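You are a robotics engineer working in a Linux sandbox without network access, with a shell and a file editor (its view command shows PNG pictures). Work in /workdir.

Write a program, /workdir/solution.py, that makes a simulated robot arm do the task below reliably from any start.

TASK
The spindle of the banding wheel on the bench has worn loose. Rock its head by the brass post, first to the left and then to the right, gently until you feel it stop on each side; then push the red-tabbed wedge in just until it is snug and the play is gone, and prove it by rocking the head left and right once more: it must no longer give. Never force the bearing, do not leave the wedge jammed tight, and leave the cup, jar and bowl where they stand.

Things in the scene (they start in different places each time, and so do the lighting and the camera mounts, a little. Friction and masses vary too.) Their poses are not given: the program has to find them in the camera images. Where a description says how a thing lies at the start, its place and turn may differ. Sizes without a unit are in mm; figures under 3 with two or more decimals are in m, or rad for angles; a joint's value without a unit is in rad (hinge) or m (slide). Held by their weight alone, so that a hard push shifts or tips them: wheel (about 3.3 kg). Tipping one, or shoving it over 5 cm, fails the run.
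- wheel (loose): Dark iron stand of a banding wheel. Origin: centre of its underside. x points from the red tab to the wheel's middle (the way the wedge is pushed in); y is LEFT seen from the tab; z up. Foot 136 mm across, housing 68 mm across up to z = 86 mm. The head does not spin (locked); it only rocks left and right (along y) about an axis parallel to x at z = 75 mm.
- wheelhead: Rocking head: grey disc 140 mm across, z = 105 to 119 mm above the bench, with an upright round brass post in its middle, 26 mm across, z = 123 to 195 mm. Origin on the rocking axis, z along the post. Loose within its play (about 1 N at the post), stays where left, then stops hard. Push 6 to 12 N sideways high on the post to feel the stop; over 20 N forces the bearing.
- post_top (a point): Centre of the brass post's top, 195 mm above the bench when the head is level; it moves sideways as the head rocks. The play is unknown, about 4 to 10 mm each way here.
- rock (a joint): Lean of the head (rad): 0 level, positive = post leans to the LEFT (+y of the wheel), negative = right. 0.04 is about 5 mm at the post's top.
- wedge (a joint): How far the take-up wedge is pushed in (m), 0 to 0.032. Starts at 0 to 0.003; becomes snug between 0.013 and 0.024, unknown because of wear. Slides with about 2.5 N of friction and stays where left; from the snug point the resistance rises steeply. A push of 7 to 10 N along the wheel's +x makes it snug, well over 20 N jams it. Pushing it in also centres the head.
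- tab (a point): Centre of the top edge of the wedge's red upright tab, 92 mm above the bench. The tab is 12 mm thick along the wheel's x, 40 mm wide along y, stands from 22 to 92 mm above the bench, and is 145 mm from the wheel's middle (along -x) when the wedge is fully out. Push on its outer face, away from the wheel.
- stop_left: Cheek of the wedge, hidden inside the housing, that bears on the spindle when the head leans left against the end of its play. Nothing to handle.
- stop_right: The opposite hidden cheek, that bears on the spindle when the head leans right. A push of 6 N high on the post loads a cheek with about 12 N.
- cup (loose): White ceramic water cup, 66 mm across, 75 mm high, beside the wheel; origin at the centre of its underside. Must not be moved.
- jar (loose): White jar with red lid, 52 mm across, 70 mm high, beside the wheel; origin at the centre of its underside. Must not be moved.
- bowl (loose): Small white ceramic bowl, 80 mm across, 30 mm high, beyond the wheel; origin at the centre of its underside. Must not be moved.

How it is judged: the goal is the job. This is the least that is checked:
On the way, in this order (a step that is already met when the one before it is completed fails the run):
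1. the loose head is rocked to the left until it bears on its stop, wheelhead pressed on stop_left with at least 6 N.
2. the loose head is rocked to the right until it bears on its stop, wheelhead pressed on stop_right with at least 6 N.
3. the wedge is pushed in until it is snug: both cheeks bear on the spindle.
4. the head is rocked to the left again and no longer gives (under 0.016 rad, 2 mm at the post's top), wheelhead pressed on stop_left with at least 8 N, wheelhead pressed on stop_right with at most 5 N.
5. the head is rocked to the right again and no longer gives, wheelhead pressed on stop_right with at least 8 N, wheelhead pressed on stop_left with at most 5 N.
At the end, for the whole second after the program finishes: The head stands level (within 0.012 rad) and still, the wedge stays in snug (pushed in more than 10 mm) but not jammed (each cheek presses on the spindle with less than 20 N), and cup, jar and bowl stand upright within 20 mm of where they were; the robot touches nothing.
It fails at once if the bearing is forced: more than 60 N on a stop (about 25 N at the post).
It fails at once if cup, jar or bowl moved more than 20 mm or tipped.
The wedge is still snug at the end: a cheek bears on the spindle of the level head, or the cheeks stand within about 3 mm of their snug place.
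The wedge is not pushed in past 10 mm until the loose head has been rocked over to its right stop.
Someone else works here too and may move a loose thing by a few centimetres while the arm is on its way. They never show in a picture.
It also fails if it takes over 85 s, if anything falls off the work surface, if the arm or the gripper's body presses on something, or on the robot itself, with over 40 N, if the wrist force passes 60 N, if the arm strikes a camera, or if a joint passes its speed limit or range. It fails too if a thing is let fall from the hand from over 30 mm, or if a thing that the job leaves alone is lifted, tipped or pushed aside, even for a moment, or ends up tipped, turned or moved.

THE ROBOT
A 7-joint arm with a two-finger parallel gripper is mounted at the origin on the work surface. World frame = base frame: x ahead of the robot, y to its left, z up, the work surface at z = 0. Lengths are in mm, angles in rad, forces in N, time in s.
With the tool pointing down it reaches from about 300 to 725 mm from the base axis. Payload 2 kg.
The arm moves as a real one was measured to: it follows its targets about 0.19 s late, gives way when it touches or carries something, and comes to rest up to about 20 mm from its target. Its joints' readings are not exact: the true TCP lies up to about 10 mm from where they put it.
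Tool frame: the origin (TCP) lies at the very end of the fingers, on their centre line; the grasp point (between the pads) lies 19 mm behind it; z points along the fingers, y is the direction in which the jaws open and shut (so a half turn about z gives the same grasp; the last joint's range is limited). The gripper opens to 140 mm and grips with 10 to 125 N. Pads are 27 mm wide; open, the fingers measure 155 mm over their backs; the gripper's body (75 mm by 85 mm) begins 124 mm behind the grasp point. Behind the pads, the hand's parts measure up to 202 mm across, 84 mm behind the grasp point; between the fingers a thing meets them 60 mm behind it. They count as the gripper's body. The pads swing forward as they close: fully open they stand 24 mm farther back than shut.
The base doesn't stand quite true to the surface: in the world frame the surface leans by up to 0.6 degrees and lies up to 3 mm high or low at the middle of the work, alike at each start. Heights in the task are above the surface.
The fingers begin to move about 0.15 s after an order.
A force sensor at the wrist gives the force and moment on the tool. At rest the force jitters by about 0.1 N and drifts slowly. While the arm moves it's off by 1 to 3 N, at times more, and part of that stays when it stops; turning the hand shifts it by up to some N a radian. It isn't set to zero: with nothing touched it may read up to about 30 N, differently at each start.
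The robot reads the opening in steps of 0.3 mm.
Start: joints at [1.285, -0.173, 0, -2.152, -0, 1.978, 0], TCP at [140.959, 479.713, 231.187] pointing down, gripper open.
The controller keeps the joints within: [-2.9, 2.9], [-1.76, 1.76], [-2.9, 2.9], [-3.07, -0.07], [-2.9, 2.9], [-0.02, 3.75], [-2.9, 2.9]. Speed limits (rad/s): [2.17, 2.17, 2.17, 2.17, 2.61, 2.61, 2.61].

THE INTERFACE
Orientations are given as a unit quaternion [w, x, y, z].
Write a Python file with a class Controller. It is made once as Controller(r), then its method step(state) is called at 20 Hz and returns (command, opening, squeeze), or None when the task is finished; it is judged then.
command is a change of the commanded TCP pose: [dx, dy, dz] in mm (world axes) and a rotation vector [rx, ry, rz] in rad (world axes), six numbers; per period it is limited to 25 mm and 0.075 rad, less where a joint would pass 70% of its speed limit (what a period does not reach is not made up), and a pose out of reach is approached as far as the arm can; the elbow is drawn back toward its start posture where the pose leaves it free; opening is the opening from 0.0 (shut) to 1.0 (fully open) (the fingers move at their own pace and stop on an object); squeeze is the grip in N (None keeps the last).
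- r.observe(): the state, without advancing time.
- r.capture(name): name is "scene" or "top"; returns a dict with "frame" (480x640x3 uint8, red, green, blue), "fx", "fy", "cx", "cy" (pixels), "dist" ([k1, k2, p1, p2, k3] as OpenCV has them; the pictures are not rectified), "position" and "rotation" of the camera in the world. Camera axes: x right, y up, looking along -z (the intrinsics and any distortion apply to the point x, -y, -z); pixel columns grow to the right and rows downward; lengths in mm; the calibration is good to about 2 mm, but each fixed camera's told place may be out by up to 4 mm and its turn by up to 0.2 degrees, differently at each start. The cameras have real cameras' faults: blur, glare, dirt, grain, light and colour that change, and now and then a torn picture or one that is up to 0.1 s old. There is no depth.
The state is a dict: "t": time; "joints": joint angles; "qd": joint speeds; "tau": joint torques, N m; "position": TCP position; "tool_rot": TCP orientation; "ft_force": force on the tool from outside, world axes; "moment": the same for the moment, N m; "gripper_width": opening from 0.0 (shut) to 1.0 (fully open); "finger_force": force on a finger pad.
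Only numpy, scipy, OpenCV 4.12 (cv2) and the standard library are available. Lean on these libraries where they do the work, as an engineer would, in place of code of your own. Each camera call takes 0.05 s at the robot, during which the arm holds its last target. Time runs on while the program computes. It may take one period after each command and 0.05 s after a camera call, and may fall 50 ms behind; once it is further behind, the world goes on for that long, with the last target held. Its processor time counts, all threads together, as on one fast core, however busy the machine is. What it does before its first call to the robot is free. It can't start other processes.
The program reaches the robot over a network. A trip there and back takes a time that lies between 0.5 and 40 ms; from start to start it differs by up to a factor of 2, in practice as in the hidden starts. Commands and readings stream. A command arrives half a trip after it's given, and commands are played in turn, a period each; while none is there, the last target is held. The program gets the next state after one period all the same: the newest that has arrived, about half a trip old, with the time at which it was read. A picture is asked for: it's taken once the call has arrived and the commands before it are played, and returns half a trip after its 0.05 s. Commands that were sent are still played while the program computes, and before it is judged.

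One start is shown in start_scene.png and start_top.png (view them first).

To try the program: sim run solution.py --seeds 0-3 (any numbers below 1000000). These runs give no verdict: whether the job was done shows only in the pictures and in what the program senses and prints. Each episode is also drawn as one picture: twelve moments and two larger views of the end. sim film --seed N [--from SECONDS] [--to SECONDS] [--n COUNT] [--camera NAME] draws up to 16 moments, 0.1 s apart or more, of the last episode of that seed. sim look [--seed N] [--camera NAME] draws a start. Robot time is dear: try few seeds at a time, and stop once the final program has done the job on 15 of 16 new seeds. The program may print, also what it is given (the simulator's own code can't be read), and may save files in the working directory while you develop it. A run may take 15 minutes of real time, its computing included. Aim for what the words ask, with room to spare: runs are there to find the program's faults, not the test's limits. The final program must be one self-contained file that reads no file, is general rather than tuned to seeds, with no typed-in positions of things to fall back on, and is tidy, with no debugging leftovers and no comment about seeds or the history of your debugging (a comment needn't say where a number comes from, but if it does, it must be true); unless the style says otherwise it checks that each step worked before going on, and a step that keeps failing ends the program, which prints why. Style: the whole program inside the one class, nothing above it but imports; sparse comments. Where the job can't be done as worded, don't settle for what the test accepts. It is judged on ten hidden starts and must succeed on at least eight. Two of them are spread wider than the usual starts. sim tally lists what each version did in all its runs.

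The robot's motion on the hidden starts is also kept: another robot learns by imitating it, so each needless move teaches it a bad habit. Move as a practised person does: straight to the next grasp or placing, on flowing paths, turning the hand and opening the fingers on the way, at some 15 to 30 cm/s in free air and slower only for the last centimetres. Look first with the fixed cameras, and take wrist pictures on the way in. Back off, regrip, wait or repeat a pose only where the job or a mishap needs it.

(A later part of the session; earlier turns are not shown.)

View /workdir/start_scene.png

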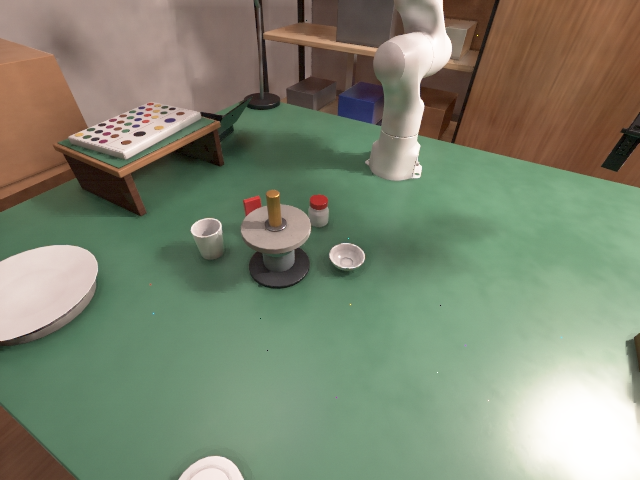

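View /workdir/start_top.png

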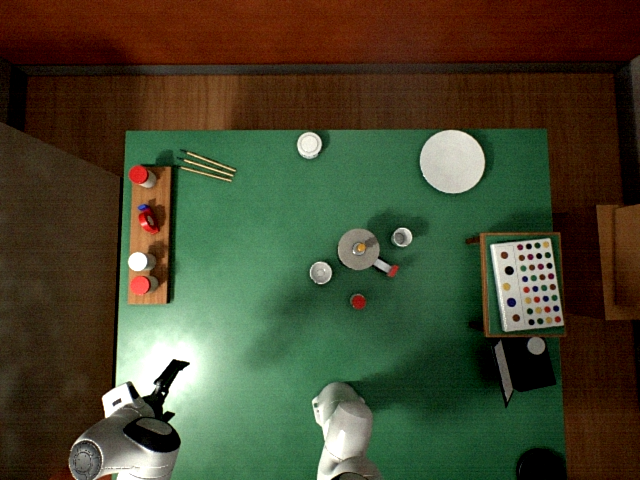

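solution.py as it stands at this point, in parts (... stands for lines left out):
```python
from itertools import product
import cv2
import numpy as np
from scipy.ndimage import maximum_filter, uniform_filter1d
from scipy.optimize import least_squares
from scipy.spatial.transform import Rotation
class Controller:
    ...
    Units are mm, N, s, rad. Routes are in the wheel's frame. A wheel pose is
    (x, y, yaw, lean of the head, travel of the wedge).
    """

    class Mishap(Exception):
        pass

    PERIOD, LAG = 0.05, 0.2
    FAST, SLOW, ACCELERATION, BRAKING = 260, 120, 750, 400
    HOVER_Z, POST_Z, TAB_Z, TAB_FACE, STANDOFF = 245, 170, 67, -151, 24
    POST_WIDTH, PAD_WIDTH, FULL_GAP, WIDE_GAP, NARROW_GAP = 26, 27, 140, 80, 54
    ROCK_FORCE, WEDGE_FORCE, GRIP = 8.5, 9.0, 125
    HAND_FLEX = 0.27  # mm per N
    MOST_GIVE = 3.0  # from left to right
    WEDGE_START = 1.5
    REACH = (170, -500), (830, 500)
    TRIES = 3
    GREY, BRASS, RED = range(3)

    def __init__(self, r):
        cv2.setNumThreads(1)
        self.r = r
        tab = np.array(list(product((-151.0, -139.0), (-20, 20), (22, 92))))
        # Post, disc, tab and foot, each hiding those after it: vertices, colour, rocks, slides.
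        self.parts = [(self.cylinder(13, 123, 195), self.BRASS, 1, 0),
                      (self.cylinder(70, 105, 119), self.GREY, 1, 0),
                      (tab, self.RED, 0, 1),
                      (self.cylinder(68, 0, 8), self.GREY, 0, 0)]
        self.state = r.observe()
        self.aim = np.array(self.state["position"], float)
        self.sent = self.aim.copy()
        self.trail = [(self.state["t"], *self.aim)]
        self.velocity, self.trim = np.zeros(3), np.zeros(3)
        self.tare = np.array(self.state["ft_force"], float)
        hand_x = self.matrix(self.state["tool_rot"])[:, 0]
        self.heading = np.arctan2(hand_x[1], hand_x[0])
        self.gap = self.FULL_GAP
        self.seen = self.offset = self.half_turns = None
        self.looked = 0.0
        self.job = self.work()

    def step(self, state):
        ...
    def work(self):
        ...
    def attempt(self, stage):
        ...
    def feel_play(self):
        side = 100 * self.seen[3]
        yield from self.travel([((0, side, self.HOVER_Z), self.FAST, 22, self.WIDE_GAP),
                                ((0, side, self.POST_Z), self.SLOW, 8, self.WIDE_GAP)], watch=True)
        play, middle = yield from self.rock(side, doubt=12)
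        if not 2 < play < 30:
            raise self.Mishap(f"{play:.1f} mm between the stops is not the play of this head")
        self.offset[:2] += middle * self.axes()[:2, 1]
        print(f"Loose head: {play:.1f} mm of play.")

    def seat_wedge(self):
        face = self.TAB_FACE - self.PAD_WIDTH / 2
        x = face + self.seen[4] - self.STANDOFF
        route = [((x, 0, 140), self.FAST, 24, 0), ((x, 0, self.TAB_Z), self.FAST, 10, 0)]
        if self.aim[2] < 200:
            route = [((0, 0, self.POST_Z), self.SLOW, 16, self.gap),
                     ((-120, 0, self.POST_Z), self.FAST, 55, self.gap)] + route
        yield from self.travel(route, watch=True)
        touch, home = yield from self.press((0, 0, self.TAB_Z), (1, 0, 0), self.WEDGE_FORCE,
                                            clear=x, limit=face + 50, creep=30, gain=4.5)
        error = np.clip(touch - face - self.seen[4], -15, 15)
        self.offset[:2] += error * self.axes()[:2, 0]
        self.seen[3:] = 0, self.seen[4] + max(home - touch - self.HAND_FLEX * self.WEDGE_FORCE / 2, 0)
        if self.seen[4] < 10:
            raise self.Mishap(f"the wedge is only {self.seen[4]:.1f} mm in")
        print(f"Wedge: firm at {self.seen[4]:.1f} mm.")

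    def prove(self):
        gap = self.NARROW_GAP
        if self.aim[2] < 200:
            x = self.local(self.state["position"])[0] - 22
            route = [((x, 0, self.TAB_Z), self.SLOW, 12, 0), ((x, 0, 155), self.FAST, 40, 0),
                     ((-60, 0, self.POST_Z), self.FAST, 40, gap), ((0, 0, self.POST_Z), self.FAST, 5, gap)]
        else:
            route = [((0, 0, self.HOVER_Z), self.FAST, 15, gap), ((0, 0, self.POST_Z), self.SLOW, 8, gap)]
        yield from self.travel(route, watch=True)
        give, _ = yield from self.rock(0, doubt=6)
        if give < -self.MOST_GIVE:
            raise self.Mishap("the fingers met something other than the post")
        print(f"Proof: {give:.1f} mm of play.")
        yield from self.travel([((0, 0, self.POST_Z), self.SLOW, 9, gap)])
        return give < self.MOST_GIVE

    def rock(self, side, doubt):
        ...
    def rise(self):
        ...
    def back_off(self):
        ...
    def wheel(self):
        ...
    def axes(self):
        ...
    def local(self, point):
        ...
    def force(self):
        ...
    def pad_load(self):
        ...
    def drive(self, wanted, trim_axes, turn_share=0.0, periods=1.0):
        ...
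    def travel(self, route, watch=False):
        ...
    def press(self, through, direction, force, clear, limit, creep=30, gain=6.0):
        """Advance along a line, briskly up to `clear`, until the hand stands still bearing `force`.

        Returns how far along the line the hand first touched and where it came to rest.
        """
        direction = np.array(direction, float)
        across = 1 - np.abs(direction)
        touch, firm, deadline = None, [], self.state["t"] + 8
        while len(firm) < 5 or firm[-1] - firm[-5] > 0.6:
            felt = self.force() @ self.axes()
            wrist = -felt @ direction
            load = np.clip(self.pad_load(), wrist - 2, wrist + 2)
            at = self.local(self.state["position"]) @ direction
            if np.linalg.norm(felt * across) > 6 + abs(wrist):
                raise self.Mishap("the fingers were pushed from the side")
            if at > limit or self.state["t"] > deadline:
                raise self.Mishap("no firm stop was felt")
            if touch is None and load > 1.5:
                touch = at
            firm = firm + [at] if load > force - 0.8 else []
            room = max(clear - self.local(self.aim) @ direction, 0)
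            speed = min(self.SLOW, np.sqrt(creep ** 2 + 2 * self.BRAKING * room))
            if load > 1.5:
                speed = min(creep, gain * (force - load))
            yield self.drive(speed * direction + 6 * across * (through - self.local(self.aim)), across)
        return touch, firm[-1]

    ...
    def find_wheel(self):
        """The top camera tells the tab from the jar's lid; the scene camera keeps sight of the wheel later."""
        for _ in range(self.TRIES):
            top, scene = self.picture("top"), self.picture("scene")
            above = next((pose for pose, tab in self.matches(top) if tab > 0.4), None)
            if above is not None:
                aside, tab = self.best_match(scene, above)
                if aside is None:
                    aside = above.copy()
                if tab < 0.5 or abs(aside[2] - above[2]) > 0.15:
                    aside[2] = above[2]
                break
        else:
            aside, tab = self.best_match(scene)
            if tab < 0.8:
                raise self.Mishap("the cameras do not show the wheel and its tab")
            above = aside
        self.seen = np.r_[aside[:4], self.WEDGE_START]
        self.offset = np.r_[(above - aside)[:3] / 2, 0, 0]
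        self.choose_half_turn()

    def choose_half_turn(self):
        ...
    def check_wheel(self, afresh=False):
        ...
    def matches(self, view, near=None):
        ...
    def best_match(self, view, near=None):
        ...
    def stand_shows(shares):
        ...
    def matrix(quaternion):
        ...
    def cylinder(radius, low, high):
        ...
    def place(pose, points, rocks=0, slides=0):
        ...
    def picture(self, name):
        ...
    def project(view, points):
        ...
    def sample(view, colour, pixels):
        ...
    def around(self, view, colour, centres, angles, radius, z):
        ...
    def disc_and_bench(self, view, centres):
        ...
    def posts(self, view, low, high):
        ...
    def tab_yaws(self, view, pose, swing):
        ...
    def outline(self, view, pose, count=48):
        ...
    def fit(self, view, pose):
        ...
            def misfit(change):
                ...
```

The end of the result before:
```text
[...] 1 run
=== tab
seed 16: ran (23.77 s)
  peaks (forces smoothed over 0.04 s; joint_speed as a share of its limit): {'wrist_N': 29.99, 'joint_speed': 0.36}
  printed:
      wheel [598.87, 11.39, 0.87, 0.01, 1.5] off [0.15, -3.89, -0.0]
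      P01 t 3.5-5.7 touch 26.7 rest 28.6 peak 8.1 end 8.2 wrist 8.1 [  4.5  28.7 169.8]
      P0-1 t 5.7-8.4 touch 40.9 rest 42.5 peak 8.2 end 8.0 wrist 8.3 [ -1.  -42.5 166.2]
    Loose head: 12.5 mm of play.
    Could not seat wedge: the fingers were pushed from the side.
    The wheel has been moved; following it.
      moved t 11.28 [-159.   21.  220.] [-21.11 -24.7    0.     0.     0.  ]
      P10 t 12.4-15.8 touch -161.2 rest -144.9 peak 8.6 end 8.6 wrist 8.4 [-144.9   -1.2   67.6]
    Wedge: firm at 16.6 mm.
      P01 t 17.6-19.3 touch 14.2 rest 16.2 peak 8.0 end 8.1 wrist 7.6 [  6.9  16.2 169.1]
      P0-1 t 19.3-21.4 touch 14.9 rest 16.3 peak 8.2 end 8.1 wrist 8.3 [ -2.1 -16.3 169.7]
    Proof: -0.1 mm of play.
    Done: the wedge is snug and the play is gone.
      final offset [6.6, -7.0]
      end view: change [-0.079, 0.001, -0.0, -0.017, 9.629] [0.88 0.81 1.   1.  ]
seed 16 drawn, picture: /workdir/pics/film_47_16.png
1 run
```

```bash
cd /workdir; python3 - <<'E'
s=open('solution.py').read()
s=s.replace("((x, 0, self.TAB_Z), self.FAST, 10, 0)]","((x, 0, self.TAB_Z), self.SLOW, 10, 0)]")
s=s.replace("if self.seen[4] < 10:","if self.seen[4] < 7:")
s=s.replace("the fingers were pushed from the side","the fingers caught on something")
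s=s.replace("self.offset = np.r_[(above - aside)[:3] / 2, 0, 0]","self.offset = np.r_[np.clip((above - aside)[:3] / 2, -8, 8), 0, 0]")
s=s.replace("self.aim[2] < 200","self.aim[2] < self.POST_TOP").replace("self.cylinder(13, 123, 195)","self.cylinder(self.POST_WIDTH / 2, 123, self.POST_TOP)")
s=s.replace("product((-151.0, -139.0), (-20, 20), (22, 92))))","product((self.TAB_FACE, self.TAB_FACE + 12), (-20, 20), (22, 92))), float)")
a=s.index("    PERIOD, LAG"); b=s.index("    def __init__")
s=s[:a]+'''    PERIOD, LAG = 0.05, 0.2
    FAST, SLOW, ACCELERATION, BRAKING = 260, 120, 750, 400
    POST_WIDTH, POST_TOP, TAB_FACE, WEDGE_START = 26, 195, -151, 1.5
    HOVER_Z, POST_Z, TAB_Z, STANDOFF = 245, 170, 67, 24
    PAD_WIDTH, FULL_GAP, WIDE_GAP, NARROW_GAP = 27, 140, 80, 54
    ROCK_FORCE, WEDGE_FORCE, GRIP = 8.5, 9.0, 125
    HAND_FLEX = 0.27  # mm per N
    MOST_GIVE = 3.0  # left and right together
    REACH = (170, -500), (830, 500)
    TRIES = 3
    GREY, BRASS, RED = range(3)

'''+s[b:]
s=s.replace("        self.seen = self.offset = self.half_turns = None\n","        # The wheel as the scene camera has it, and what the top camera and touch add to that.\n        self.seen = self.offset = self.half_turns = None\n")
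s=s.replace("side = 100 * self.seen[3]","side = (self.POST_Z - 75) * self.seen[3]")
open('solution.py','w').write(s)
E
cat > /tmp/s.py <<'E'
import pickle,glob,numpy as np,sys,io,contextlib
sys.path.insert(0,'.')
from solution import Controller
from multiprocessing import Pool
class R:
    def capture(s,n): return s.top if n=='top' else s.x
    def observe(s): return s.st
def one(f):
    log,p,shots=pickle.load(open(f,'rb')); r=R(); r.st=log[0]; r.top=shots[0][2]; r.x=shots[1][2]; c=Controller(r); c.find_wheel(); s0=c.seen.copy(); o=[]
    for t,n,r.x in shots[2:]:
        c.seen=s0.copy(); c.seen[4]=1.5 if t<14 else 20
        q,sh=c.fit(c.picture('scene'),c.seen)
        with contextlib.redirect_stdout(io.StringIO()): m=c.check_wheel()
        o.append('%.1f:%.1f%s%s'%(t,np.linalg.norm((q-s0)[:2]),'' if c.stand_shows(sh) else 'x','M' if m else ''))
    return ' '.join(o)
print(*Pool(4).map(one,sorted(glob.glob('data/e_*'))[1:13]),sep='\n')
E
python3 /tmp/s.py; awk 'length>120' solution.py; cat solution.py
```

```text
1.6:0.2 2.1:0.1 2.6:0.2 8.6:0.2 9.1:0.2 9.6:0.1 13.4:0.2 13.9:0.1 14.5:0.3 19.4:0.3
2.0:0.1 2.5:0.2 3.0:0.0 8.9:1.1 9.4:0.8 9.9:1.2 14.5:0.1 15.0:0.3 15.6:0.2 20.8:0.2
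2.2:0.1 2.7:0.1 3.2:0.1 9.3:0.6 9.8:0.7 10.3:0.6 14.8:0.4 15.3:0.3 15.8:0.4 21.3:0.2
1.5:0.2 2.0:0.1 2.6:0.1 8.3:0.1 8.8:0.2 9.4:0.2 14.1:0.1 14.6:0.1 15.1:0.1 20.3:0.2
1.7:0.2 2.2:0.1 2.7:0.1 8.8:0.9x 9.3:0.1 9.8:0.1 13.9:0.1 14.4:0.2 14.9:0.2 20.1:0.1
2.3:0.3 2.8:0.2 3.3:0.4 9.5:0.2 10.1:0.4 10.6:0.6 15.1:0.2 15.6:0.3 16.2:0.1 21.3:0.3
2.2:0.7 2.7:0.5 3.2:0.7 9.5:0.7 10.1:0.9 10.6:0.5 15.3:1.0 15.8:0.7 16.3:0.7 21.8:0.5
1.6:0.0 2.2:0.1 2.7:0.0 8.9:0.2 9.5:0.1 10.0:0.2 14.6:0.0 15.2:0.1 15.7:0.0 21.1:0.1
1.7:0.1 2.3:0.1 2.8:0.2 8.8:0.6 9.3:0.6 9.8:0.7 13.9:0.5 14.4:0.5 14.9:0.4 20.1:0.2
1.5:0.1 2.0:0.1 2.5:0.2 8.1:0.2 8.6:0.2 9.1:0.1 13.7:0.2 14.2:0.3 14.8:0.1 19.9:0.1
2.1:0.2 2.6:0.2 3.1:0.2 9.3:0.3 9.8:0.1 10.3:0.1 14.8:0.2 15.3:0.2 15.8:0.2 21.4:0.1
2.0:0.1 2.5:0.0 3.0:0.1 9.0:0.1 9.6:0.1 10.1:0.2 14.5:0.1 15.0:0.1 15.5:0.0 20.8:0.1
from itertools import product

import cv2
import numpy as np
from scipy.ndimage import maximum_filter, uniform_filter1d
from scipy.optimize import least_squares
from scipy.spatial.transform import Rotation


class Controller:
    """Rocks the post between the open fingers, pushes the wedge with the shut ones, and rocks again.

    Units are mm, N, s, rad. Routes are in the wheel's frame. A wheel pose is
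    (x, y, yaw, lean of the head, travel of the wedge).
    """

    class Mishap(Exception):
        pass

    PERIOD, LAG = 0.05, 0.2
    FAST, SLOW, ACCELERATION, BRAKING = 260, 120, 750, 400
    POST_WIDTH, POST_TOP, TAB_FACE, WEDGE_START = 26, 195, -151, 1.5
    HOVER_Z, POST_Z, TAB_Z, STANDOFF = 245, 170, 67, 24
    PAD_WIDTH, FULL_GAP, WIDE_GAP, NARROW_GAP = 27, 140, 80, 54
    ROCK_FORCE, WEDGE_FORCE, GRIP = 8.5, 9.0, 125
    HAND_FLEX = 0.27  # mm per N
    MOST_GIVE = 3.0  # left and right together
    REACH = (170, -500), (830, 500)
    TRIES = 3
    GREY, BRASS, RED = range(3)

    def __init__(self, r):
        cv2.setNumThreads(1)
        self.r = r
        tab = np.array(list(product((self.TAB_FACE, self.TAB_FACE + 12), (-20, 20), (22, 92))), float)
        # Post, disc, tab and foot, each hiding those after it: vertices, colour, rocks, slides.
        self.parts = [(self.cylinder(self.POST_WIDTH / 2, 123, self.POST_TOP), self.BRASS, 1, 0),
                      (self.cylinder(70, 105, 119), self.GREY, 1, 0),
                      (tab, self.RED, 0, 1),
                      (self.cylinder(68, 0, 8), self.GREY, 0, 0)]
        self.state = r.observe()
        self.aim = np.array(self.state["position"], float)
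        self.sent = self.aim.copy()
        self.trail = [(self.state["t"], *self.aim)]
        self.velocity, self.trim = np.zeros(3), np.zeros(3)
        self.tare = np.array(self.state["ft_force"], float)
        hand_x = self.matrix(self.state["tool_rot"])[:, 0]
        self.heading = np.arctan2(hand_x[1], hand_x[0])
        self.gap = self.FULL_GAP
        # The wheel as the scene camera has it, and what the top camera and touch add to that.
        self.seen = self.offset = self.half_turns = None
        self.looked = 0.0
        self.job = self.work()

    def step(self, state):
        self.state = state
        return next(self.job, None)

    # The job

    def work(self):
        try:
            self.find_wheel()
            yield from self.attempt(self.feel_play)
            for _ in range(self.TRIES):
                yield from self.attempt(self.seat_wedge)
                if (yield from self.attempt(self.prove)):
                    break
            else:
                raise self.Mishap("the head still gives after the wedge was pushed home")
            yield from self.travel([((0, 0, self.HOVER_Z), self.FAST, 2, self.gap)])
            print("Done: the wedge is snug and the play is gone.")
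        except self.Mishap as why:
            print(f"Stopped: {why}.")
            if self.seen is not None:
                yield from self.rise()

    def attempt(self, stage):
        name = stage.__name__.replace("_", " ")
        for _ in range(self.TRIES):
            try:
                return (yield from stage())
            except self.Mishap as why:
                print(f"Could not {name}: {why}.")
            yield from self.back_off()
            self.check_wheel(afresh=True)
        raise self.Mishap(f"failed {self.TRIES} times to {name}")

    def feel_play(self):
        side = (self.POST_Z - 75) * self.seen[3]
        yield from self.travel([((0, side, self.HOVER_Z), self.FAST, 22, self.WIDE_GAP),
                                ((0, side, self.POST_Z), self.SLOW, 8, self.WIDE_GAP)], watch=True)
        play, middle = yield from self.rock(side, doubt=12)
        if not 2 < play < 30:
            raise self.Mishap(f"{play:.1f} mm between the stops is not the play of this head")
        self.offset[:2] += middle * self.axes()[:2, 1]
        print(f"Loose head: {play:.1f} mm of play.")

    def seat_wedge(self):
        face = self.TAB_FACE - self.PAD_WIDTH / 2
        x = face + self.seen[4] - self.STANDOFF
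        route = [((x, 0, 140), self.FAST, 24, 0), ((x, 0, self.TAB_Z), self.SLOW, 10, 0)]
        if self.aim[2] < self.POST_TOP:
            route = [((0, 0, self.POST_Z), self.SLOW, 16, self.gap),
                     ((-120, 0, self.POST_Z), self.FAST, 55, self.gap)] + route
        yield from self.travel(route, watch=True)
        touch, home = yield from self.press((0, 0, self.TAB_Z), (1, 0, 0), self.WEDGE_FORCE,
                                            clear=x, limit=face + 50, creep=30, gain=4.5)
        error = np.clip(touch - face - self.seen[4], -15, 15)
        self.offset[:2] += error * self.axes()[:2, 0]
        self.seen[3:] = 0, self.seen[4] + max(home - touch - self.HAND_FLEX * self.WEDGE_FORCE / 2, 0)
        if self.seen[4] < 7:
            raise self.Mishap(f"the wedge is only {self.seen[4]:.1f} mm in")
        print(f"Wedge: firm at {self.seen[4]:.1f} mm.")

    def prove(self):
        gap = self.NARROW_GAP
        if self.aim[2] < self.POST_TOP:
            x = self.local(self.state["position"])[0] - 22
            route = [((x, 0, self.TAB_Z), self.SLOW, 12, 0), ((x, 0, 155), self.FAST, 40, 0),
                     ((-60, 0, self.POST_Z), self.FAST, 40, gap), ((0, 0, self.POST_Z), self.FAST, 5, gap)]
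        else:
            route = [((0, 0, self.HOVER_Z), self.FAST, 15, gap), ((0, 0, self.POST_Z), self.SLOW, 8, gap)]
        yield from self.travel(route, watch=True)
        give, _ = yield from self.rock(0, doubt=6)
        if give < -self.MOST_GIVE:
            raise self.Mishap("the fingers met something other than the post")
        print(f"Proof: {give:.1f} mm of play.")
        yield from self.travel([((0, 0, self.POST_Z), self.SLOW, 9, gap)])
        return give < self.MOST_GIVE

    def rock(self, side, doubt):
        """Push the post to its left stop and then to its right; returns the play and its middle."""
        slack = (self.gap - self.POST_WIDTH) / 2
        flex = self.HAND_FLEX * self.ROCK_FORCE
        _, left = yield from self.press((0, 0, self.POST_Z), (0, 1, 0), self.ROCK_FORCE,
                                        clear=side + slack - doubt, limit=slack + 35)
        free = 2 * slack + flex - left
        _, right = yield from self.press((0, 0, self.POST_Z), (0, -1, 0), self.ROCK_FORCE,
                                         clear=free - 2, limit=free + 32)
        return left + right - 2 * (slack + flex), (left - right) / 2

    def rise(self):
        x, y, z = self.local(self.aim)
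        yield from self.travel([((x, y, max(z, 235)), self.FAST, 2, self.gap)])

    def back_off(self):
        self.velocity[:] = 0
        felt = self.force() @ self.axes() * [1, 1, 0]
        away = self.local(self.state["position"]) + 12 * felt / max(np.linalg.norm(felt), 4) + [0, 0, 10]
        yield from self.travel([(away, self.FAST, 8, self.gap)])
        yield from self.rise()

    # Moving and feeling

    def wheel(self):
        return self.seen + self.offset

    def axes(self):
        return Rotation.from_euler("z", self.wheel()[2]).as_matrix()

    def local(self, point):
        return (point - np.r_[self.wheel()[:2], 0]) @ self.axes()

    def force(self):
        return self.state["ft_force"] - self.tare

    def pad_load(self):
        return 2 * self.state["finger_force"]  # the reading is half the load on the two pads together

    def drive(self, wanted, trim_axes, turn_share=0.0, periods=1.0):
        """One command: ease toward the wanted velocity and trim out the arm's sag along the given axes."""
        dt = self.PERIOD * periods
        change = self.axes() @ wanted - self.velocity
        self.velocity += change * min(1, self.ACCELERATION * dt / max(np.linalg.norm(change), 1e-9))
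        self.aim = self.aim + self.velocity * dt
        self.trail = self.trail[-12:] + [(self.state["t"] + dt, *self.aim)]
        times, *tracks = np.array(self.trail).T
        due = [np.interp(self.state["t"] - self.LAG, times, track) for track in tracks]
        if self.pad_load() < 0.5:
            error = np.clip((due - self.state["position"]) @ self.axes(), -8, 8)
            self.trim = np.clip(self.trim + self.axes() @ (0.1 * error * trim_axes), -25, 25)
            if np.linalg.norm(self.force()) < 2.5 or self.state["position"][2] > 215:
                self.tare += 0.1 * self.force()
        move = self.aim + self.trim - self.sent
        move *= min(1, 24 / max(np.linalg.norm(move), 1e-9))
        self.sent += move
        turn = np.clip((self.wheel()[2] + self.half_turns - self.heading) * turn_share, -0.07, 0.07)
        self.heading += turn
        return np.r_[move, 0, 0, turn], self.gap / self.FULL_GAP, self.GRIP

    def travel(self, route, watch=False):
        """Flow through legs of (point, speed, blend radius, finger gap), watching the wheel near the end."""
        leg, after_picture = 0, False
        while leg < len(route):
            point, speed, blend, self.gap = route[leg]
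            ahead = point - self.local(self.aim)
            distance = np.linalg.norm(ahead)
            if distance < blend:
                leg += 1
                continue
            last = leg == len(route) - 1
            if watch and last and (self.pad_load() > 3 or np.linalg.norm(self.force()) > 9):
                raise self.Mishap("the fingers bumped into something on the way in")
            to_go = np.linalg.norm(route[-1][0] - self.local(self.aim))
            look = (watch and 30 < to_go < 260 and self.pad_load() < 0.5
                    and self.state["t"] > self.looked + 0.45)
            # A picture holds the arm's target, so the steps before and after it make up the time.
            periods = 1.7 if look or after_picture else 1.0
            wanted = ahead / distance * min(speed, np.sqrt(2 * self.BRAKING * distance))
            turn_share = np.linalg.norm(self.velocity) * self.PERIOD * periods / max(distance - 30, 25)
            yield self.drive(wanted, np.ones(3), turn_share, periods)
            after_picture = look
            if look and self.check_wheel() and last:
                leg -= 1

    def press(self, through, direction, force, clear, limit, creep=30, gain=6.0):
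        """Advance along a line, briskly up to `clear`, until the hand stands still bearing `force`.

        Returns how far along the line the hand first touched and where it came to rest.
        """
        direction = np.array(direction, float)
        across = 1 - np.abs(direction)
        touch, firm, deadline = None, [], self.state["t"] + 8
        while len(firm) < 5 or firm[-1] - firm[-5] > 0.6:
            felt = self.force() @ self.axes()
            wrist = -felt @ direction
            load = np.clip(self.pad_load(), wrist - 2, wrist + 2)
            at = self.local(self.state["position"]) @ direction
            if np.linalg.norm(felt * across) > 6 + abs(wrist):
                raise self.Mishap("the fingers caught on something")
            if at > limit or self.state["t"] > deadline:
                raise self.Mishap("no firm stop was felt")
            if touch is None and load > 1.5:
                touch = at
            firm = firm + [at] if load > force - 0.8 else []
            room = max(clear - self.local(self.aim) @ direction, 0)
            speed = min(self.SLOW, np.sqrt(creep ** 2 + 2 * self.BRAKING * room))
            if load > 1.5:
                speed = min(creep, gain * (force - load))
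            yield self.drive(speed * direction + 6 * across * (through - self.local(self.aim)), across)
        return touch, firm[-1]

    # Seeing

    def find_wheel(self):
        """The top camera tells the tab from the jar's lid; the scene camera keeps sight of the wheel later."""
        for _ in range(self.TRIES):
            top, scene = self.picture("top"), self.picture("scene")
            above = next((pose for pose, tab in self.matches(top) if tab > 0.4), None)
            if above is not None:
                aside, tab = self.best_match(scene, above)
                if aside is None:
                    aside = above.copy()
                if tab < 0.5 or abs(aside[2] - above[2]) > 0.15:
                    aside[2] = above[2]
                break
        else:
            aside, tab = self.best_match(scene)
            if tab < 0.8:
                raise self.Mishap("the cameras do not show the wheel and its tab")
            above = aside
        self.seen = np.r_[aside[:4], self.WEDGE_START]
        self.offset = np.r_[np.clip((above - aside)[:3] / 2, -8, 8), 0, 0]
        self.choose_half_turn()

    def choose_half_turn(self):
        """Of the two ways to lay the jaws across the wheel, take the one that is easier on the last joint."""
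        x, y, yaw = self.wheel()[:3]
        joints = self.state["joints"]
        easiest = self.heading + (np.arctan2(y, x) - joints[0] + joints[6]) / 2
        self.half_turns = np.pi * np.round((easiest - yaw) / np.pi)

    def check_wheel(self, afresh=False):
        """Look again and follow the wheel if it has been moved; returns whether it has."""
        view = self.picture("scene")
        self.looked = self.state["t"]
        pose, shares = self.fit(view, self.seen)
        tab = shares[2]
        if afresh or not self.stand_shows(shares) or np.linalg.norm(pose[:2] - self.seen[:2]) > 4:
            pose, tab = self.best_match(view, self.seen)
            if pose is None:
                return False
        shifted = np.linalg.norm(pose[:2] - self.seen[:2]) > 4
        turned = tab > (0.5 if shifted or afresh else 0.8) and abs(pose[2] - self.seen[2]) > 0.05
        if shifted or turned:
            self.seen[:3] = pose[0], pose[1], pose[2] if turned else self.seen[2]
            print("The wheel has been moved; following it.")
        return shifted or turned

    def matches(self, view, near=None):
        """Fitted poses in which the stand shows, each with the matched share of the tab's outline."""
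        if near is None:
            places, rest, swing = self.posts(view, *self.REACH)[:4], (0, 0, self.WEDGE_START), np.pi
        else:
            places, rest, swing = self.posts(view, near[:2] - 100, near[:2] + 100)[:2], (near[2], 0, near[4]), 0.5
        for place in places:
            stand, shares = self.fit(view, np.r_[place, rest])
            if not self.stand_shows(shares):
                continue
            stand[2:] = rest
            for yaw in self.tab_yaws(view, stand, swing):
                pose, shares = self.fit(view, np.r_[stand[:2], yaw, rest[1:]])
                if self.stand_shows(shares):
                    yield pose, shares[2]
            yield stand, 0.0
            return

    def best_match(self, view, near=None):
        best = None, -1
        for pose, tab in self.matches(view, near):
            if tab > best[1]:
                best = pose, tab
            if tab > 0.8:
                break
        return best

    @staticmethod
    def stand_shows(shares):
        post, disc, _, foot = shares
        return post > 0.35 and disc > 0.35 and max(disc, foot) > 0.65

    @staticmethod
    def matrix(quaternion):
        return Rotation.from_quat(np.roll(quaternion, -1)).as_matrix()

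    @staticmethod
    def cylinder(radius, low, high):
        angles = np.linspace(0, 2 * np.pi, 32, endpoint=False)
        return np.array([(radius * np.cos(a), radius * np.sin(a), z) for z in (low, high) for a in angles])

    @staticmethod
    def place(pose, points, rocks=0, slides=0):
        x, y, z = np.asarray(points, float).T
        lean = pose[3] * rocks
        x, y, z = x + pose[4] * slides, y + (z - 75) * lean, z - y * lean
        c, s = np.cos(pose[2]), np.sin(pose[2])
        return np.stack([pose[0] + c * x - s * y, pose[1] + s * x + c * y, z], -1)

    def picture(self, name):
        """A camera's projection, with maps of how grey (not green), brass and red each pixel is."""
        shot = self.r.capture(name)
        lens = np.array([[shot["fx"], 0, shot["cx"]], [0, shot["fy"], shot["cy"]], [0, 0, 1]])
        frame = cv2.undistort(shot["frame"], lens, np.asarray(shot["dist"], float))
        bench = np.median(frame[160:320:4, 220:420:4], axis=(0, 1))
        smooth = cv2.GaussianBlur(frame.astype(np.float32), (5, 5), 0.8)
        veil = 0.1 * bench + 0.04 * bench.max() + 0.5  # gives black shadow the bench's hue
        r, g, b = cv2.split(cv2.log(cv2.add(smooth, (*veil, 0))))
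        grey = np.minimum((r + b) / 2 - g, 0.05)
        r, g, b = cv2.split(cv2.log(smooth + float(0.1 * bench.max() + 6)))
        brass = np.minimum(g - b, 0.6 * (r - b)) - np.maximum(0, r - g - 0.6 * (g - b))
        red = r - g - 0.5 * np.abs(g - b)
        return {"maps": (grey, np.maximum(brass, 0), np.clip(red, 0, 0.8)),
                "matrix": lens @ (self.matrix(shot["rotation"]) * [1, -1, -1]).T,
                "eye": np.asarray(shot["position"], float), "focal": shot["fx"]}

    @staticmethod
    def project(view, points):
        rays = (points - view["eye"]) @ view["matrix"].T
        return rays[..., :2] / rays[..., 2:]

    @staticmethod
    def sample(view, colour, pixels):
        return cv2.remap(view["maps"][colour], pixels.astype(np.float32), None, cv2.INTER_LINEAR,
                         borderMode=cv2.BORDER_REPLICATE)

    def around(self, view, colour, centres, angles, radius, z):
        ring = np.stack([radius * np.cos(angles), radius * np.sin(angles), np.full(len(angles), z)], -1)
        return self.sample(view, colour, self.project(view, centres[:, None] + ring))

    def disc_and_bench(self, view, centres):
        angles = np.linspace(0, 2 * np.pi, 24, endpoint=False)
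        return [self.around(view, self.GREY, centres, angles, radius, 119) for radius in (55, 90)]

    def posts(self, view, low, high):
        """Places between two corners where brass stands on a grey disc, likeliest first."""
        grid = np.stack(np.meshgrid(*map(np.arange, low, high, (5.0, 5.0)), [0.0]), -1)[:, :, 0]
        brass = sum(self.sample(view, self.BRASS, self.project(view, grid + [0, 0, z])) for z in (135, 160, 185))
        brass = cv2.GaussianBlur(brass, (0, 0), 1.2)
        peaks = (brass == maximum_filter(brass, 13)) & (brass > 0.05)
        if not peaks.any():
            return []
        disc, bench = self.disc_and_bench(view, grid[peaks])
        contrast = np.clip(np.median(disc - bench, axis=1), 0.003, 0.1)
        return grid[peaks][np.argsort(-brass[peaks] * contrast), :2]

    def tab_yaws(self, view, pose, swing):
        """Yaws that put the tab on red at the end of a grey bar, likeliest first, then the one that hides it."""
        centre = np.array([[pose[0], pose[1], 0]])
        yaws = pose[2] + np.arange(-swing, swing, 0.04)
        disc, bench = self.disc_and_bench(view, centre)
        green = np.percentile(bench, 35)
        bar = (self.around(view, self.GREY, centre, yaws, -100, 50)[0] - green) / max(np.median(disc) - green, 0.02)
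        *tab, beyond = (self.around(view, self.RED, centre, yaws, pose[4] - d, 88)[0] for d in (133, 141, 149, 178))
        red = uniform_filter1d((np.max(tab, axis=0) - 0.5 * beyond) * np.clip(bar, 0.2, 0.7), 7)
        tops = np.flatnonzero((red == maximum_filter(red, 11)) & (red > max(0.01, 0.25 * red.max())))
        behind_post = np.abs(np.angle(np.exp(1j * yaws) / complex(*(view["eye"][:2] - pose[:2])))) < 0.02
        return np.r_[yaws[tops[np.argsort(-red[tops])[:2]]], yaws[behind_post]]

    def outline(self, view, pose, count=48):
        """Visible silhouette points of the parts: model points, outward image normals, part numbers."""
        hulls, rims, found = [], [], []
        for vertices, _, rocks, slides in self.parts:
            pixels = self.project(view, self.place(pose, vertices, rocks, slides)).astype(np.float32)
            ring = cv2.convexHull(pixels, returnPoints=False)[:, 0]
            after = np.roll(ring, -1)
            sides = pixels[after] - pixels[ring]
            lengths = np.linalg.norm(sides, axis=1)
            normals = sides[:, ::-1] * [1, -1] / lengths[:, None]
            at = np.interp((np.arange(count) + 0.5) / count * lengths.sum(),
                           np.r_[0, lengths.cumsum()], np.arange(len(ring) + 1))
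            side, share = at.astype(int), (at % 1)[:, None]
            hulls.append((normals, np.sum(normals * pixels[ring], axis=1)))
            rims.append((vertices[ring[side]] * (1 - share) + vertices[after[side]] * share,
                         pixels[ring[side]] + sides[side] * share, normals[side]))
        for i, (points, pixels, normals) in enumerate(rims):
            shows = np.ones(count, bool)
            for j, (walls, offsets) in enumerate(hulls):
                if j < i or (j > i and self.parts[i][1] == self.GREY):
                    shows &= (pixels @ walls.T - offsets).max(axis=1) > 1.5
            found.append((points[shows], normals[shows], np.full(shows.sum(), i)))
        return [np.concatenate(column) for column in zip(*found)]

    def fit(self, view, pose):
        """Pull the outline onto the colour edges; returns the pose and each part's share of matched edge."""
        start = pose = np.array(pose, float)
        per_mm = view["focal"] / np.linalg.norm(view["eye"] - [pose[0], pose[1], 119])
        steps = np.linspace(-1, 1, 25)
        for reach, loss in (22, "soft_l1"), (12, "soft_l1"), (7, "cauchy"), (5, "cauchy"):
            points, normals, part = self.outline(view, pose)
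            colours, rocks, slides = np.array([p[1:] for p in self.parts])[part].T
            pixels = self.project(view, self.place(pose, points, rocks, slides))
            lines = pixels[:, None] + max(reach * per_mm, 2.5) * steps[:, None] * normals[:, None]
            drop = np.choose(colours[:, None], [self.sample(view, c, lines - normals[:, None])
                                                - self.sample(view, c, lines + normals[:, None]) for c in range(3)])
            rows, best = np.arange(len(part)), np.argmax(drop * (2.5 - steps ** 2), axis=1)
            edges, sharp = lines[rows, best], (drop[rows, best] > 0.03) & (np.abs(steps[best]) < 1)

            def misfit(change):
                off = self.project(view, self.place(pose + change, points, rocks, slides)) - edges
                strain = (pose + change - start) * [0.01, 0.01, 1, 15, 0.7]
                return np.r_[np.sum(off * normals, axis=1) * sharp, strain]

            result = least_squares(misfit, np.zeros(5), loss=loss, f_scale=max(0.7, reach * per_mm / 4), max_nfev=4,
                                   x_scale=reach * np.array([0.7, 0.7, 0.006, 0.003, 0.3]))
            pose = pose + result.x
        matched = sharp & (np.abs(result.fun[:len(part)]) < max(1.0, 2.2 * per_mm))
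        return pose, np.bincount(part, matched, 4) / np.maximum(np.bincount(part, minlength=4), 10)
```

```bash
cd /workdir; python3 - <<'E'
s=open('solution.py').read()
s=s.replace("= 8.5, 9.0, 125","= 8.5, 9.5, 125").replace("wrist - 2, wrist + 2","wrist - 3, wrist + 3").replace("np.linalg.norm(self.force()) < 2.5 or","np.linalg.norm(self.force()) < 3.5 or")
s=s.replace("limit=face + 50, creep=30, gain=4.5)","limit=face + 50, gain=4.5)").replace("clear, limit, creep=30, gain=6.0)","clear, limit, gain=6.0)").replace("creep ** 2","self.CREEP ** 2").replace("min(creep,","min(self.CREEP,")
s=s.replace("FAST, SLOW, ACCELERATION, BRAKING = 260, 120, 750, 400","FAST, SLOW, CREEP, ACCELERATION, BRAKING = 260, 120, 30, 750, 400")
open('solution.py','w').write(s)
E
sim run solution.py --seeds 4100-4107
```

```text
seed 4100: ran (22.77 s, 0.05 s of it while the program computed)
  peaks (forces smoothed over 0.04 s; joint_speed as a share of its limit): {'wrist_N': 9.75, 'joint_speed': 0.55}
  printed:
    Loose head: 14.6 mm of play.
    Wedge: firm at 21.1 mm.
    Proof: 0.1 mm of play.
    Done: the wedge is snug and the play is gone.
seed 4101: ran (22.28 s, 0.11 s of it while the program computed)
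  peaks (forces smoothed over 0.04 s; joint_speed as a share of its limit): {'wrist_N': 9.95, 'joint_speed': 0.36}
  printed:
    Loose head: 13.8 mm of play.
    Wedge: firm at 21.3 mm.
    Proof: -0.1 mm of play.
    Done: the wedge is snug and the play is gone.
seed 4102: ran (21.85 s, 0.08 s of it while the program computed)
  peaks (forces smoothed over 0.04 s; joint_speed as a share of its limit): {'wrist_N': 9.47, 'joint_speed': 0.42}
  printed:
    Loose head: 10.4 mm of play.
    Wedge: firm at 16.4 mm.
    Proof: -0.3 mm of play.
    Done: the wedge is snug and the play is gone.
seed 4103: ran (22.31 s)
  peaks (forces smoothed over 0.04 s; joint_speed as a share of its limit): {'wrist_N': 9.64, 'joint_speed': 0.52}
  printed:
    Loose head: 12.0 mm of play.
    Wedge: firm at 18.5 mm.
    Proof: -0.1 mm of play.
    Done: the wedge is snug and the play is gone.
seed 4104: ran (22.82 s)
  peaks (forces smoothed over 0.04 s; joint_speed as a share of its limit): {'wrist_N': 9.76, 'joint_speed': 0.47}
  printed:
    Loose head: 15.9 mm of play.
    Wedge: firm at 24.3 mm.
    Proof: -0.4 mm of play.
    Done: the wedge is snug and the play is gone.
seed 4105: ran (22.06 s, 0.08 s of it while the program computed)
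  peaks (forces smoothed over 0.04 s; joint_speed as a share of its limit): {'wrist_N': 9.7, 'joint_speed': 0.44}
  printed:
    Loose head: 11.7 mm of play.
    Wedge: firm at 17.6 mm.
    Proof: 0.2 mm of play.
    Done: the wedge is snug and the play is gone.
seed 4106: ran (22.49 s, 0.12 s of it while the program computed)
  peaks (forces smoothed over 0.04 s; joint_speed as a share of its limit): {'wrist_N': 9.63, 'joint_speed': 0.45}
  printed:
    Loose head: 15.6 mm of play.
    Wedge: firm at 23.7 mm.
    Proof: -0.1 mm of play.
    Done: the wedge is snug and the play is gone.
seed 4107: ran (21.76 s, 0.07 s of it while the program computed)
  peaks (forces smoothed over 0.04 s; joint_speed as a share of its limit): {'wrist_N': 9.62, 'joint_speed': 0.27}
  printed:
    Loose head: 13.2 mm of play.
    Wedge: firm at 20.8 mm.
    Proof: -0.1 mm of play.
    Done: the wedge is snug and the play is gone.
seed 4100 drawn, picture: /workdir/pics/film_55_4100.png
seed 4101 drawn, picture: /workdir/pics/film_55_4101.png
seed 4102 drawn, picture: /workdir/pics/film_55_4102.png
seed 4103 drawn, picture: /workdir/pics/film_55_4103.png
seed 4104 drawn, picture: /workdir/pics/film_55_4104.png
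seed 4105 drawn, picture: /workdir/pics/film_55_4105.png
seed 4106 drawn, picture: /workdir/pics/film_55_4106.png
seed 4107 drawn, picture: /workdir/pics/film_55_4107.png
8 run
```

```bash
cd /workdir; sim run solution.py --seeds 4108-4115 | grep -v drawn; python3 -c "
import cv2,glob,numpy as np
fs=sorted(glob.glob('pics/film_*_41??.png'),key=lambda f:f[-8:]); print(len(fs)); T=[]
for f in fs:
    im=cv2.imread(f); a=cv2.resize(im[0:225,0:300],(600,450),interpolation=cv2.INTER_CUBIC)[130:400,140:450]; b=im[675:,600:][130:400,140:450]
    T.append(np.hstack([a,b,np.zeros((270,6,3),np.uint8)]))
T+= [T[0]*0]*2
cv2.imwrite('/tmp/z.png',np.vstack([np.hstack(T[i:i+3]) for i in range(0,18,3)]))"; sim tally
```

View /tmp/z.png

```text
seed 4108: ran (22.07 s, 0.12 s of it while the program computed)
  peaks (forces smoothed over 0.04 s; joint_speed as a share of its limit): {'wrist_N': 10.57, 'joint_speed': 0.43}
  printed:
    Loose head: 15.5 mm of play.
    Wedge: firm at 22.8 mm.
    Proof: 0.1 mm of play.
    Done: the wedge is snug and the play is gone.
seed 4109: ran (21.82 s, 0.23 s of it while the program computed)
  peaks (forces smoothed over 0.04 s; joint_speed as a share of its limit): {'wrist_N': 9.69, 'joint_speed': 0.44}
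  printed:
    Loose head: 11.4 mm of play.
    Wedge: firm at 17.5 mm.
    Proof: -0.0 mm of play.
    Done: the wedge is snug and the play is gone.
seed 4110: ran (22.09 s, 0.05 s of it while the program computed)
  peaks (forces smoothed over 0.04 s; joint_speed as a share of its limit): {'wrist_N': 9.76, 'joint_speed': 0.47}
  printed:
    Loose head: 13.5 mm of play.
    Wedge: firm at 20.0 mm.
    Proof: 0.0 mm of play.
    Done: the wedge is snug and the play is gone.
seed 4111: ran (22.53 s, 0.12 s of it while the program computed)
  peaks (forces smoothed over 0.04 s; joint_speed as a share of its limit): {'wrist_N': 9.7, 'joint_speed': 0.41}
  printed:
    Loose head: 15.6 mm of play.
    Wedge: firm at 23.3 mm.
    Proof: -0.1 mm of play.
    Done: the wedge is snug and the play is gone.
seed 4112: ran (22.08 s, 0.05 s of it while the program computed)
  peaks (forces smoothed over 0.04 s; joint_speed as a share of its limit): {'wrist_N': 9.63, 'joint_speed': 0.45}
  printed:
    Loose head: 14.2 mm of play.
    Wedge: firm at 21.5 mm.
    Proof: -0.2 mm of play.
    Done: the wedge is snug and the play is gone.
seed 4113: ran (21.73 s, 0.17 s of it while the program computed)
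  peaks (forces smoothed over 0.04 s; joint_speed as a share of its limit): {'wrist_N': 9.86, 'joint_speed': 0.32}
  printed:
    Loose head: 13.4 mm of play.
    Wedge: firm at 20.8 mm.
    Proof: -0.0 mm of play.
    Done: the wedge is snug and the play is gone.
seed 4114: ran (21.87 s, 0.21 s of it while the program computed)
  peaks (forces smoothed over 0.04 s; joint_speed as a share of its limit): {'wrist_N': 9.76, 'joint_speed': 0.33}
  printed:
    Loose head: 11.3 mm of play.
    Wedge: firm at 17.5 mm.
    Proof: -0.0 mm of play.
    Done: the wedge is snug and the play is gone.
seed 4115: ran (21.68 s)
  peaks (forces smoothed over 0.04 s; joint_speed as a share of its limit): {'wrist_N': 10.71, 'joint_speed': 0.38}
  printed:
    Loose head: 12.4 mm of play.
    Wedge: firm at 18.9 mm.
    Proof: 0.1 mm of play.
    Done: the wedge is snug and the play is gone.
8 run
16
version 1, dev/grab.py: 2 runs, on seeds 0-1; peak wrist force 0 N, highest fall 0 mm, largest shift of a thing to be left alone 0 mm
version 2, dev/grab.py: 22 runs, on seeds 2-23; peak wrist force 0 N, highest fall 0 mm, largest shift of a thing to be left alone 0 mm
version 3, dev/exp.py: 2 runs, on seeds 1-2; peak wrist force 10 N, highest fall 0 mm, largest shift of a thing to be left alone 0 mm
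version 4, dev/logged.py: 4 runs, on seeds 1-4; peak wrist force 0 N, highest fall 0 mm, largest shift of a thing to be left alone 0 mm
version 5, dev/logged.py: 4 runs, on seeds 1-4; peak wrist force 10 N, highest fall 0 mm, largest shift of a thing to be left alone 0 mm
version 6, dev/logged.py: 8 runs, on seeds 5-12; peak wrist force 10 N, highest fall 0 mm, largest shift of a thing to be left alone 0 mm
version 7, dev/f_late.py: 1 runs, on seeds 13; peak wrist force 9 N, highest fall 0 mm, largest shift of a thing to be left alone 0 mm
version 8, dev/f_blindy.py: 1 runs, on seeds 14; peak wrist force 18 N, highest fall 0 mm, largest shift of a thing to be left alone 0 mm
version 9, dev/f_blindx.py: 1 runs, on seeds 15; peak wrist force 10 N, highest fall 0 mm, largest shift of a thing to be left alone 0 mm
version 10, dev/f_under.py: 1 runs, on seeds 5; peak wrist force 9 N, highest fall 0 mm, largest shift of a thing to be left alone 0 mm
version 11, dev/f_tab.py: 1 runs, on seeds 16; peak wrist force 30 N, highest fall 0 mm, largest shift of a thing to be left alone 0 mm
version 12, solution.py as it stands: 16 runs, on seeds 4100-4115; peak wrist force 11 N, highest fall 0 mm, largest shift of a thing to be left alone 0 mm
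```

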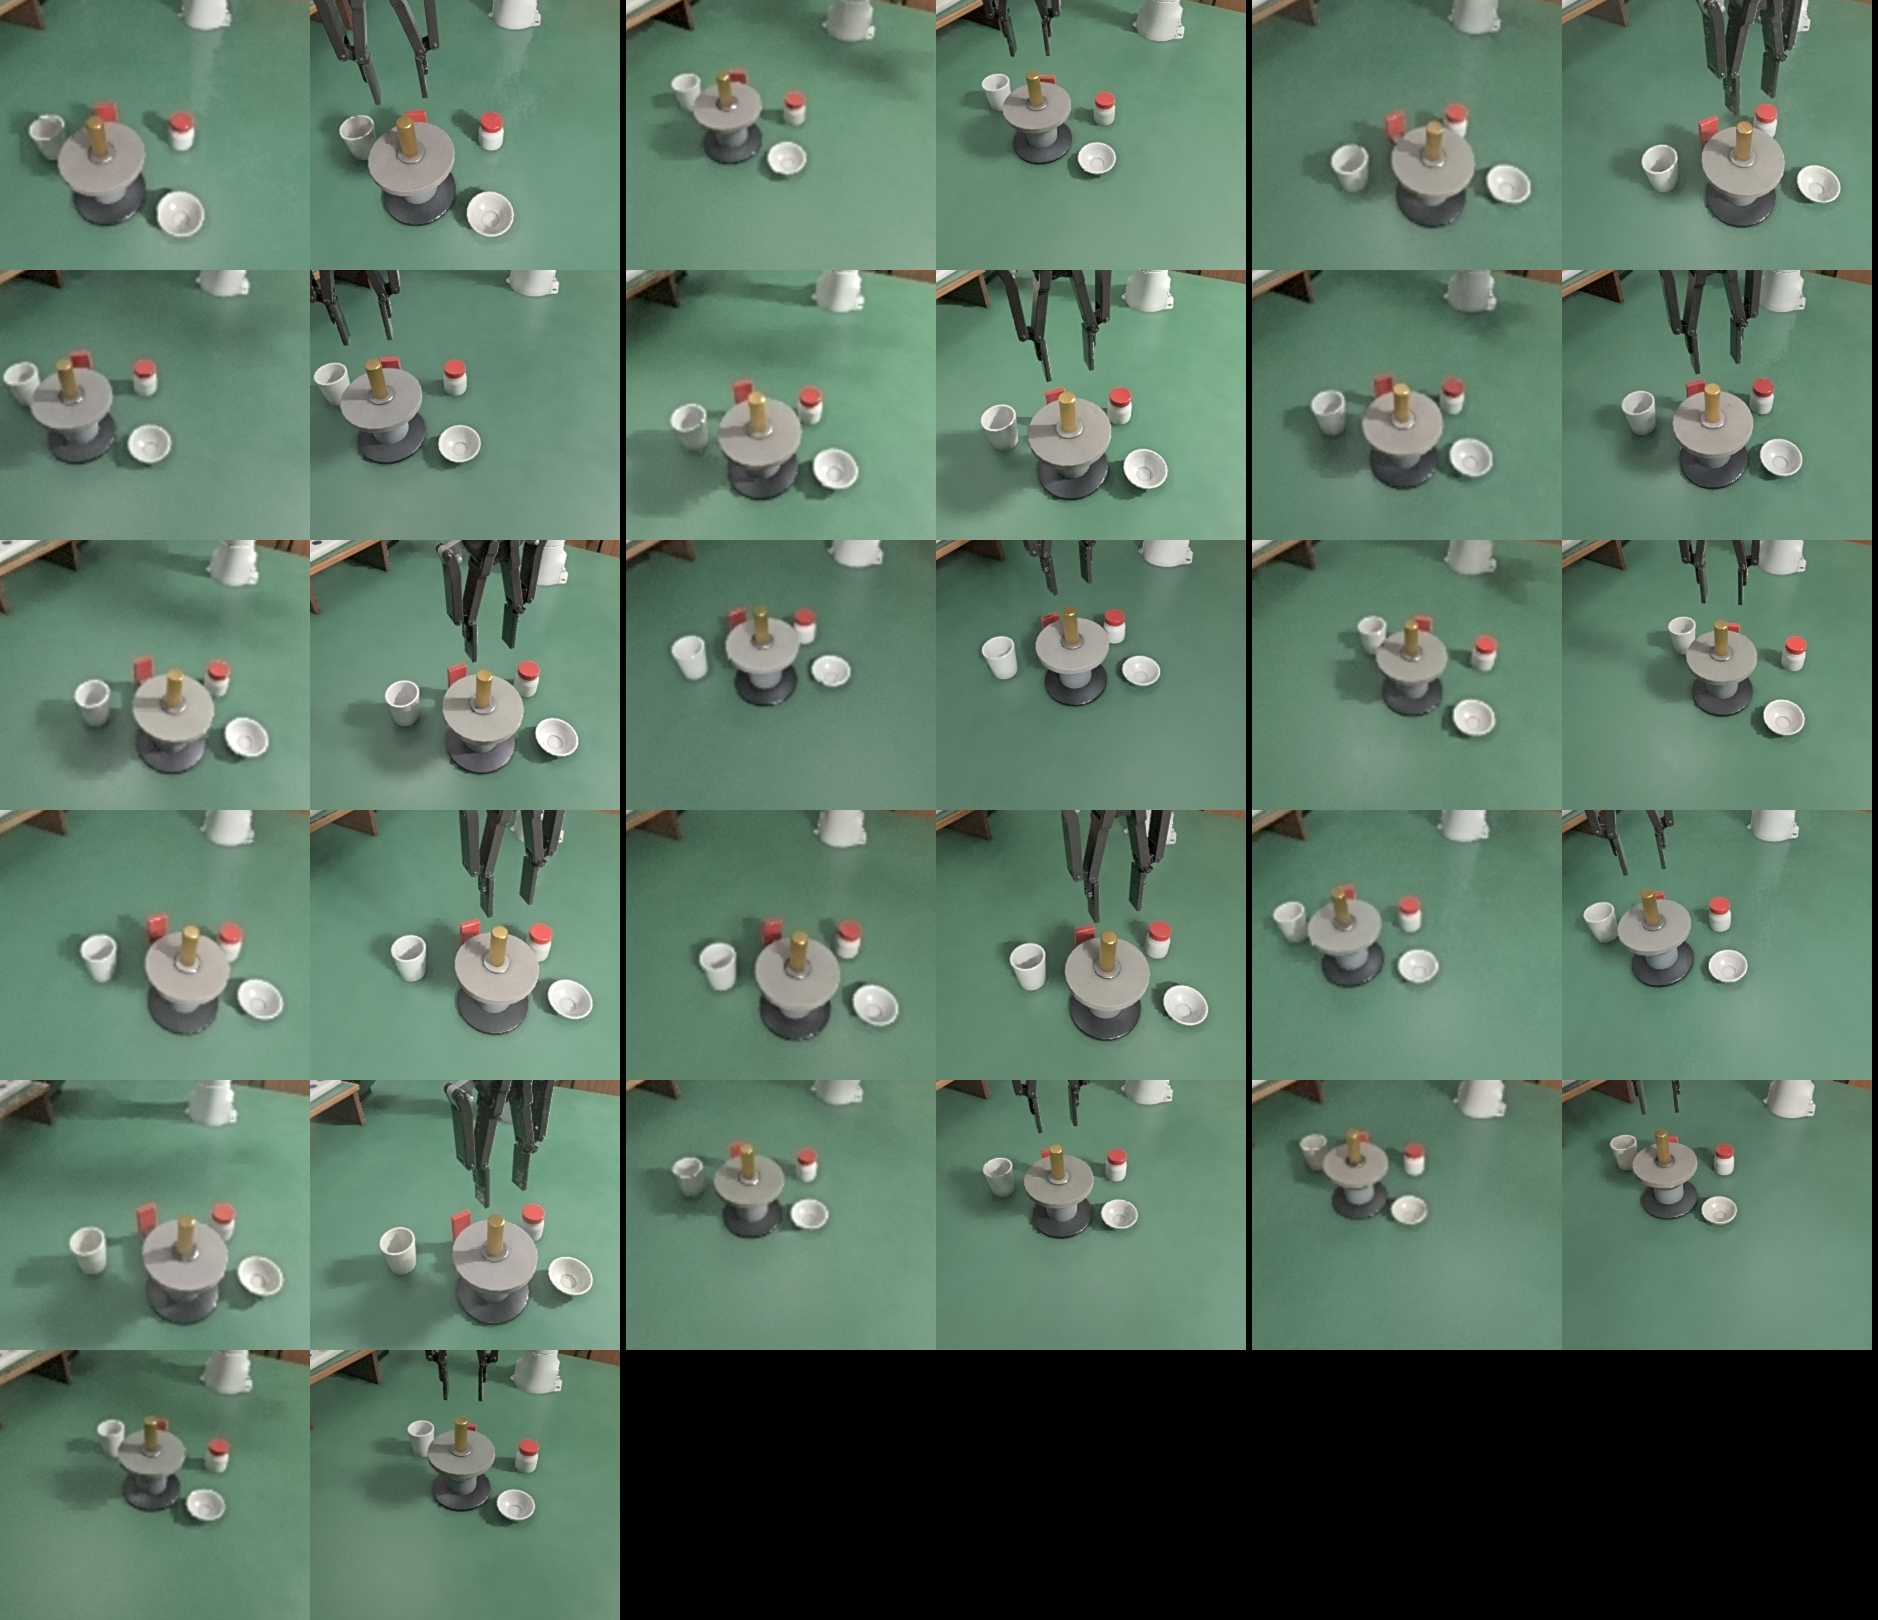

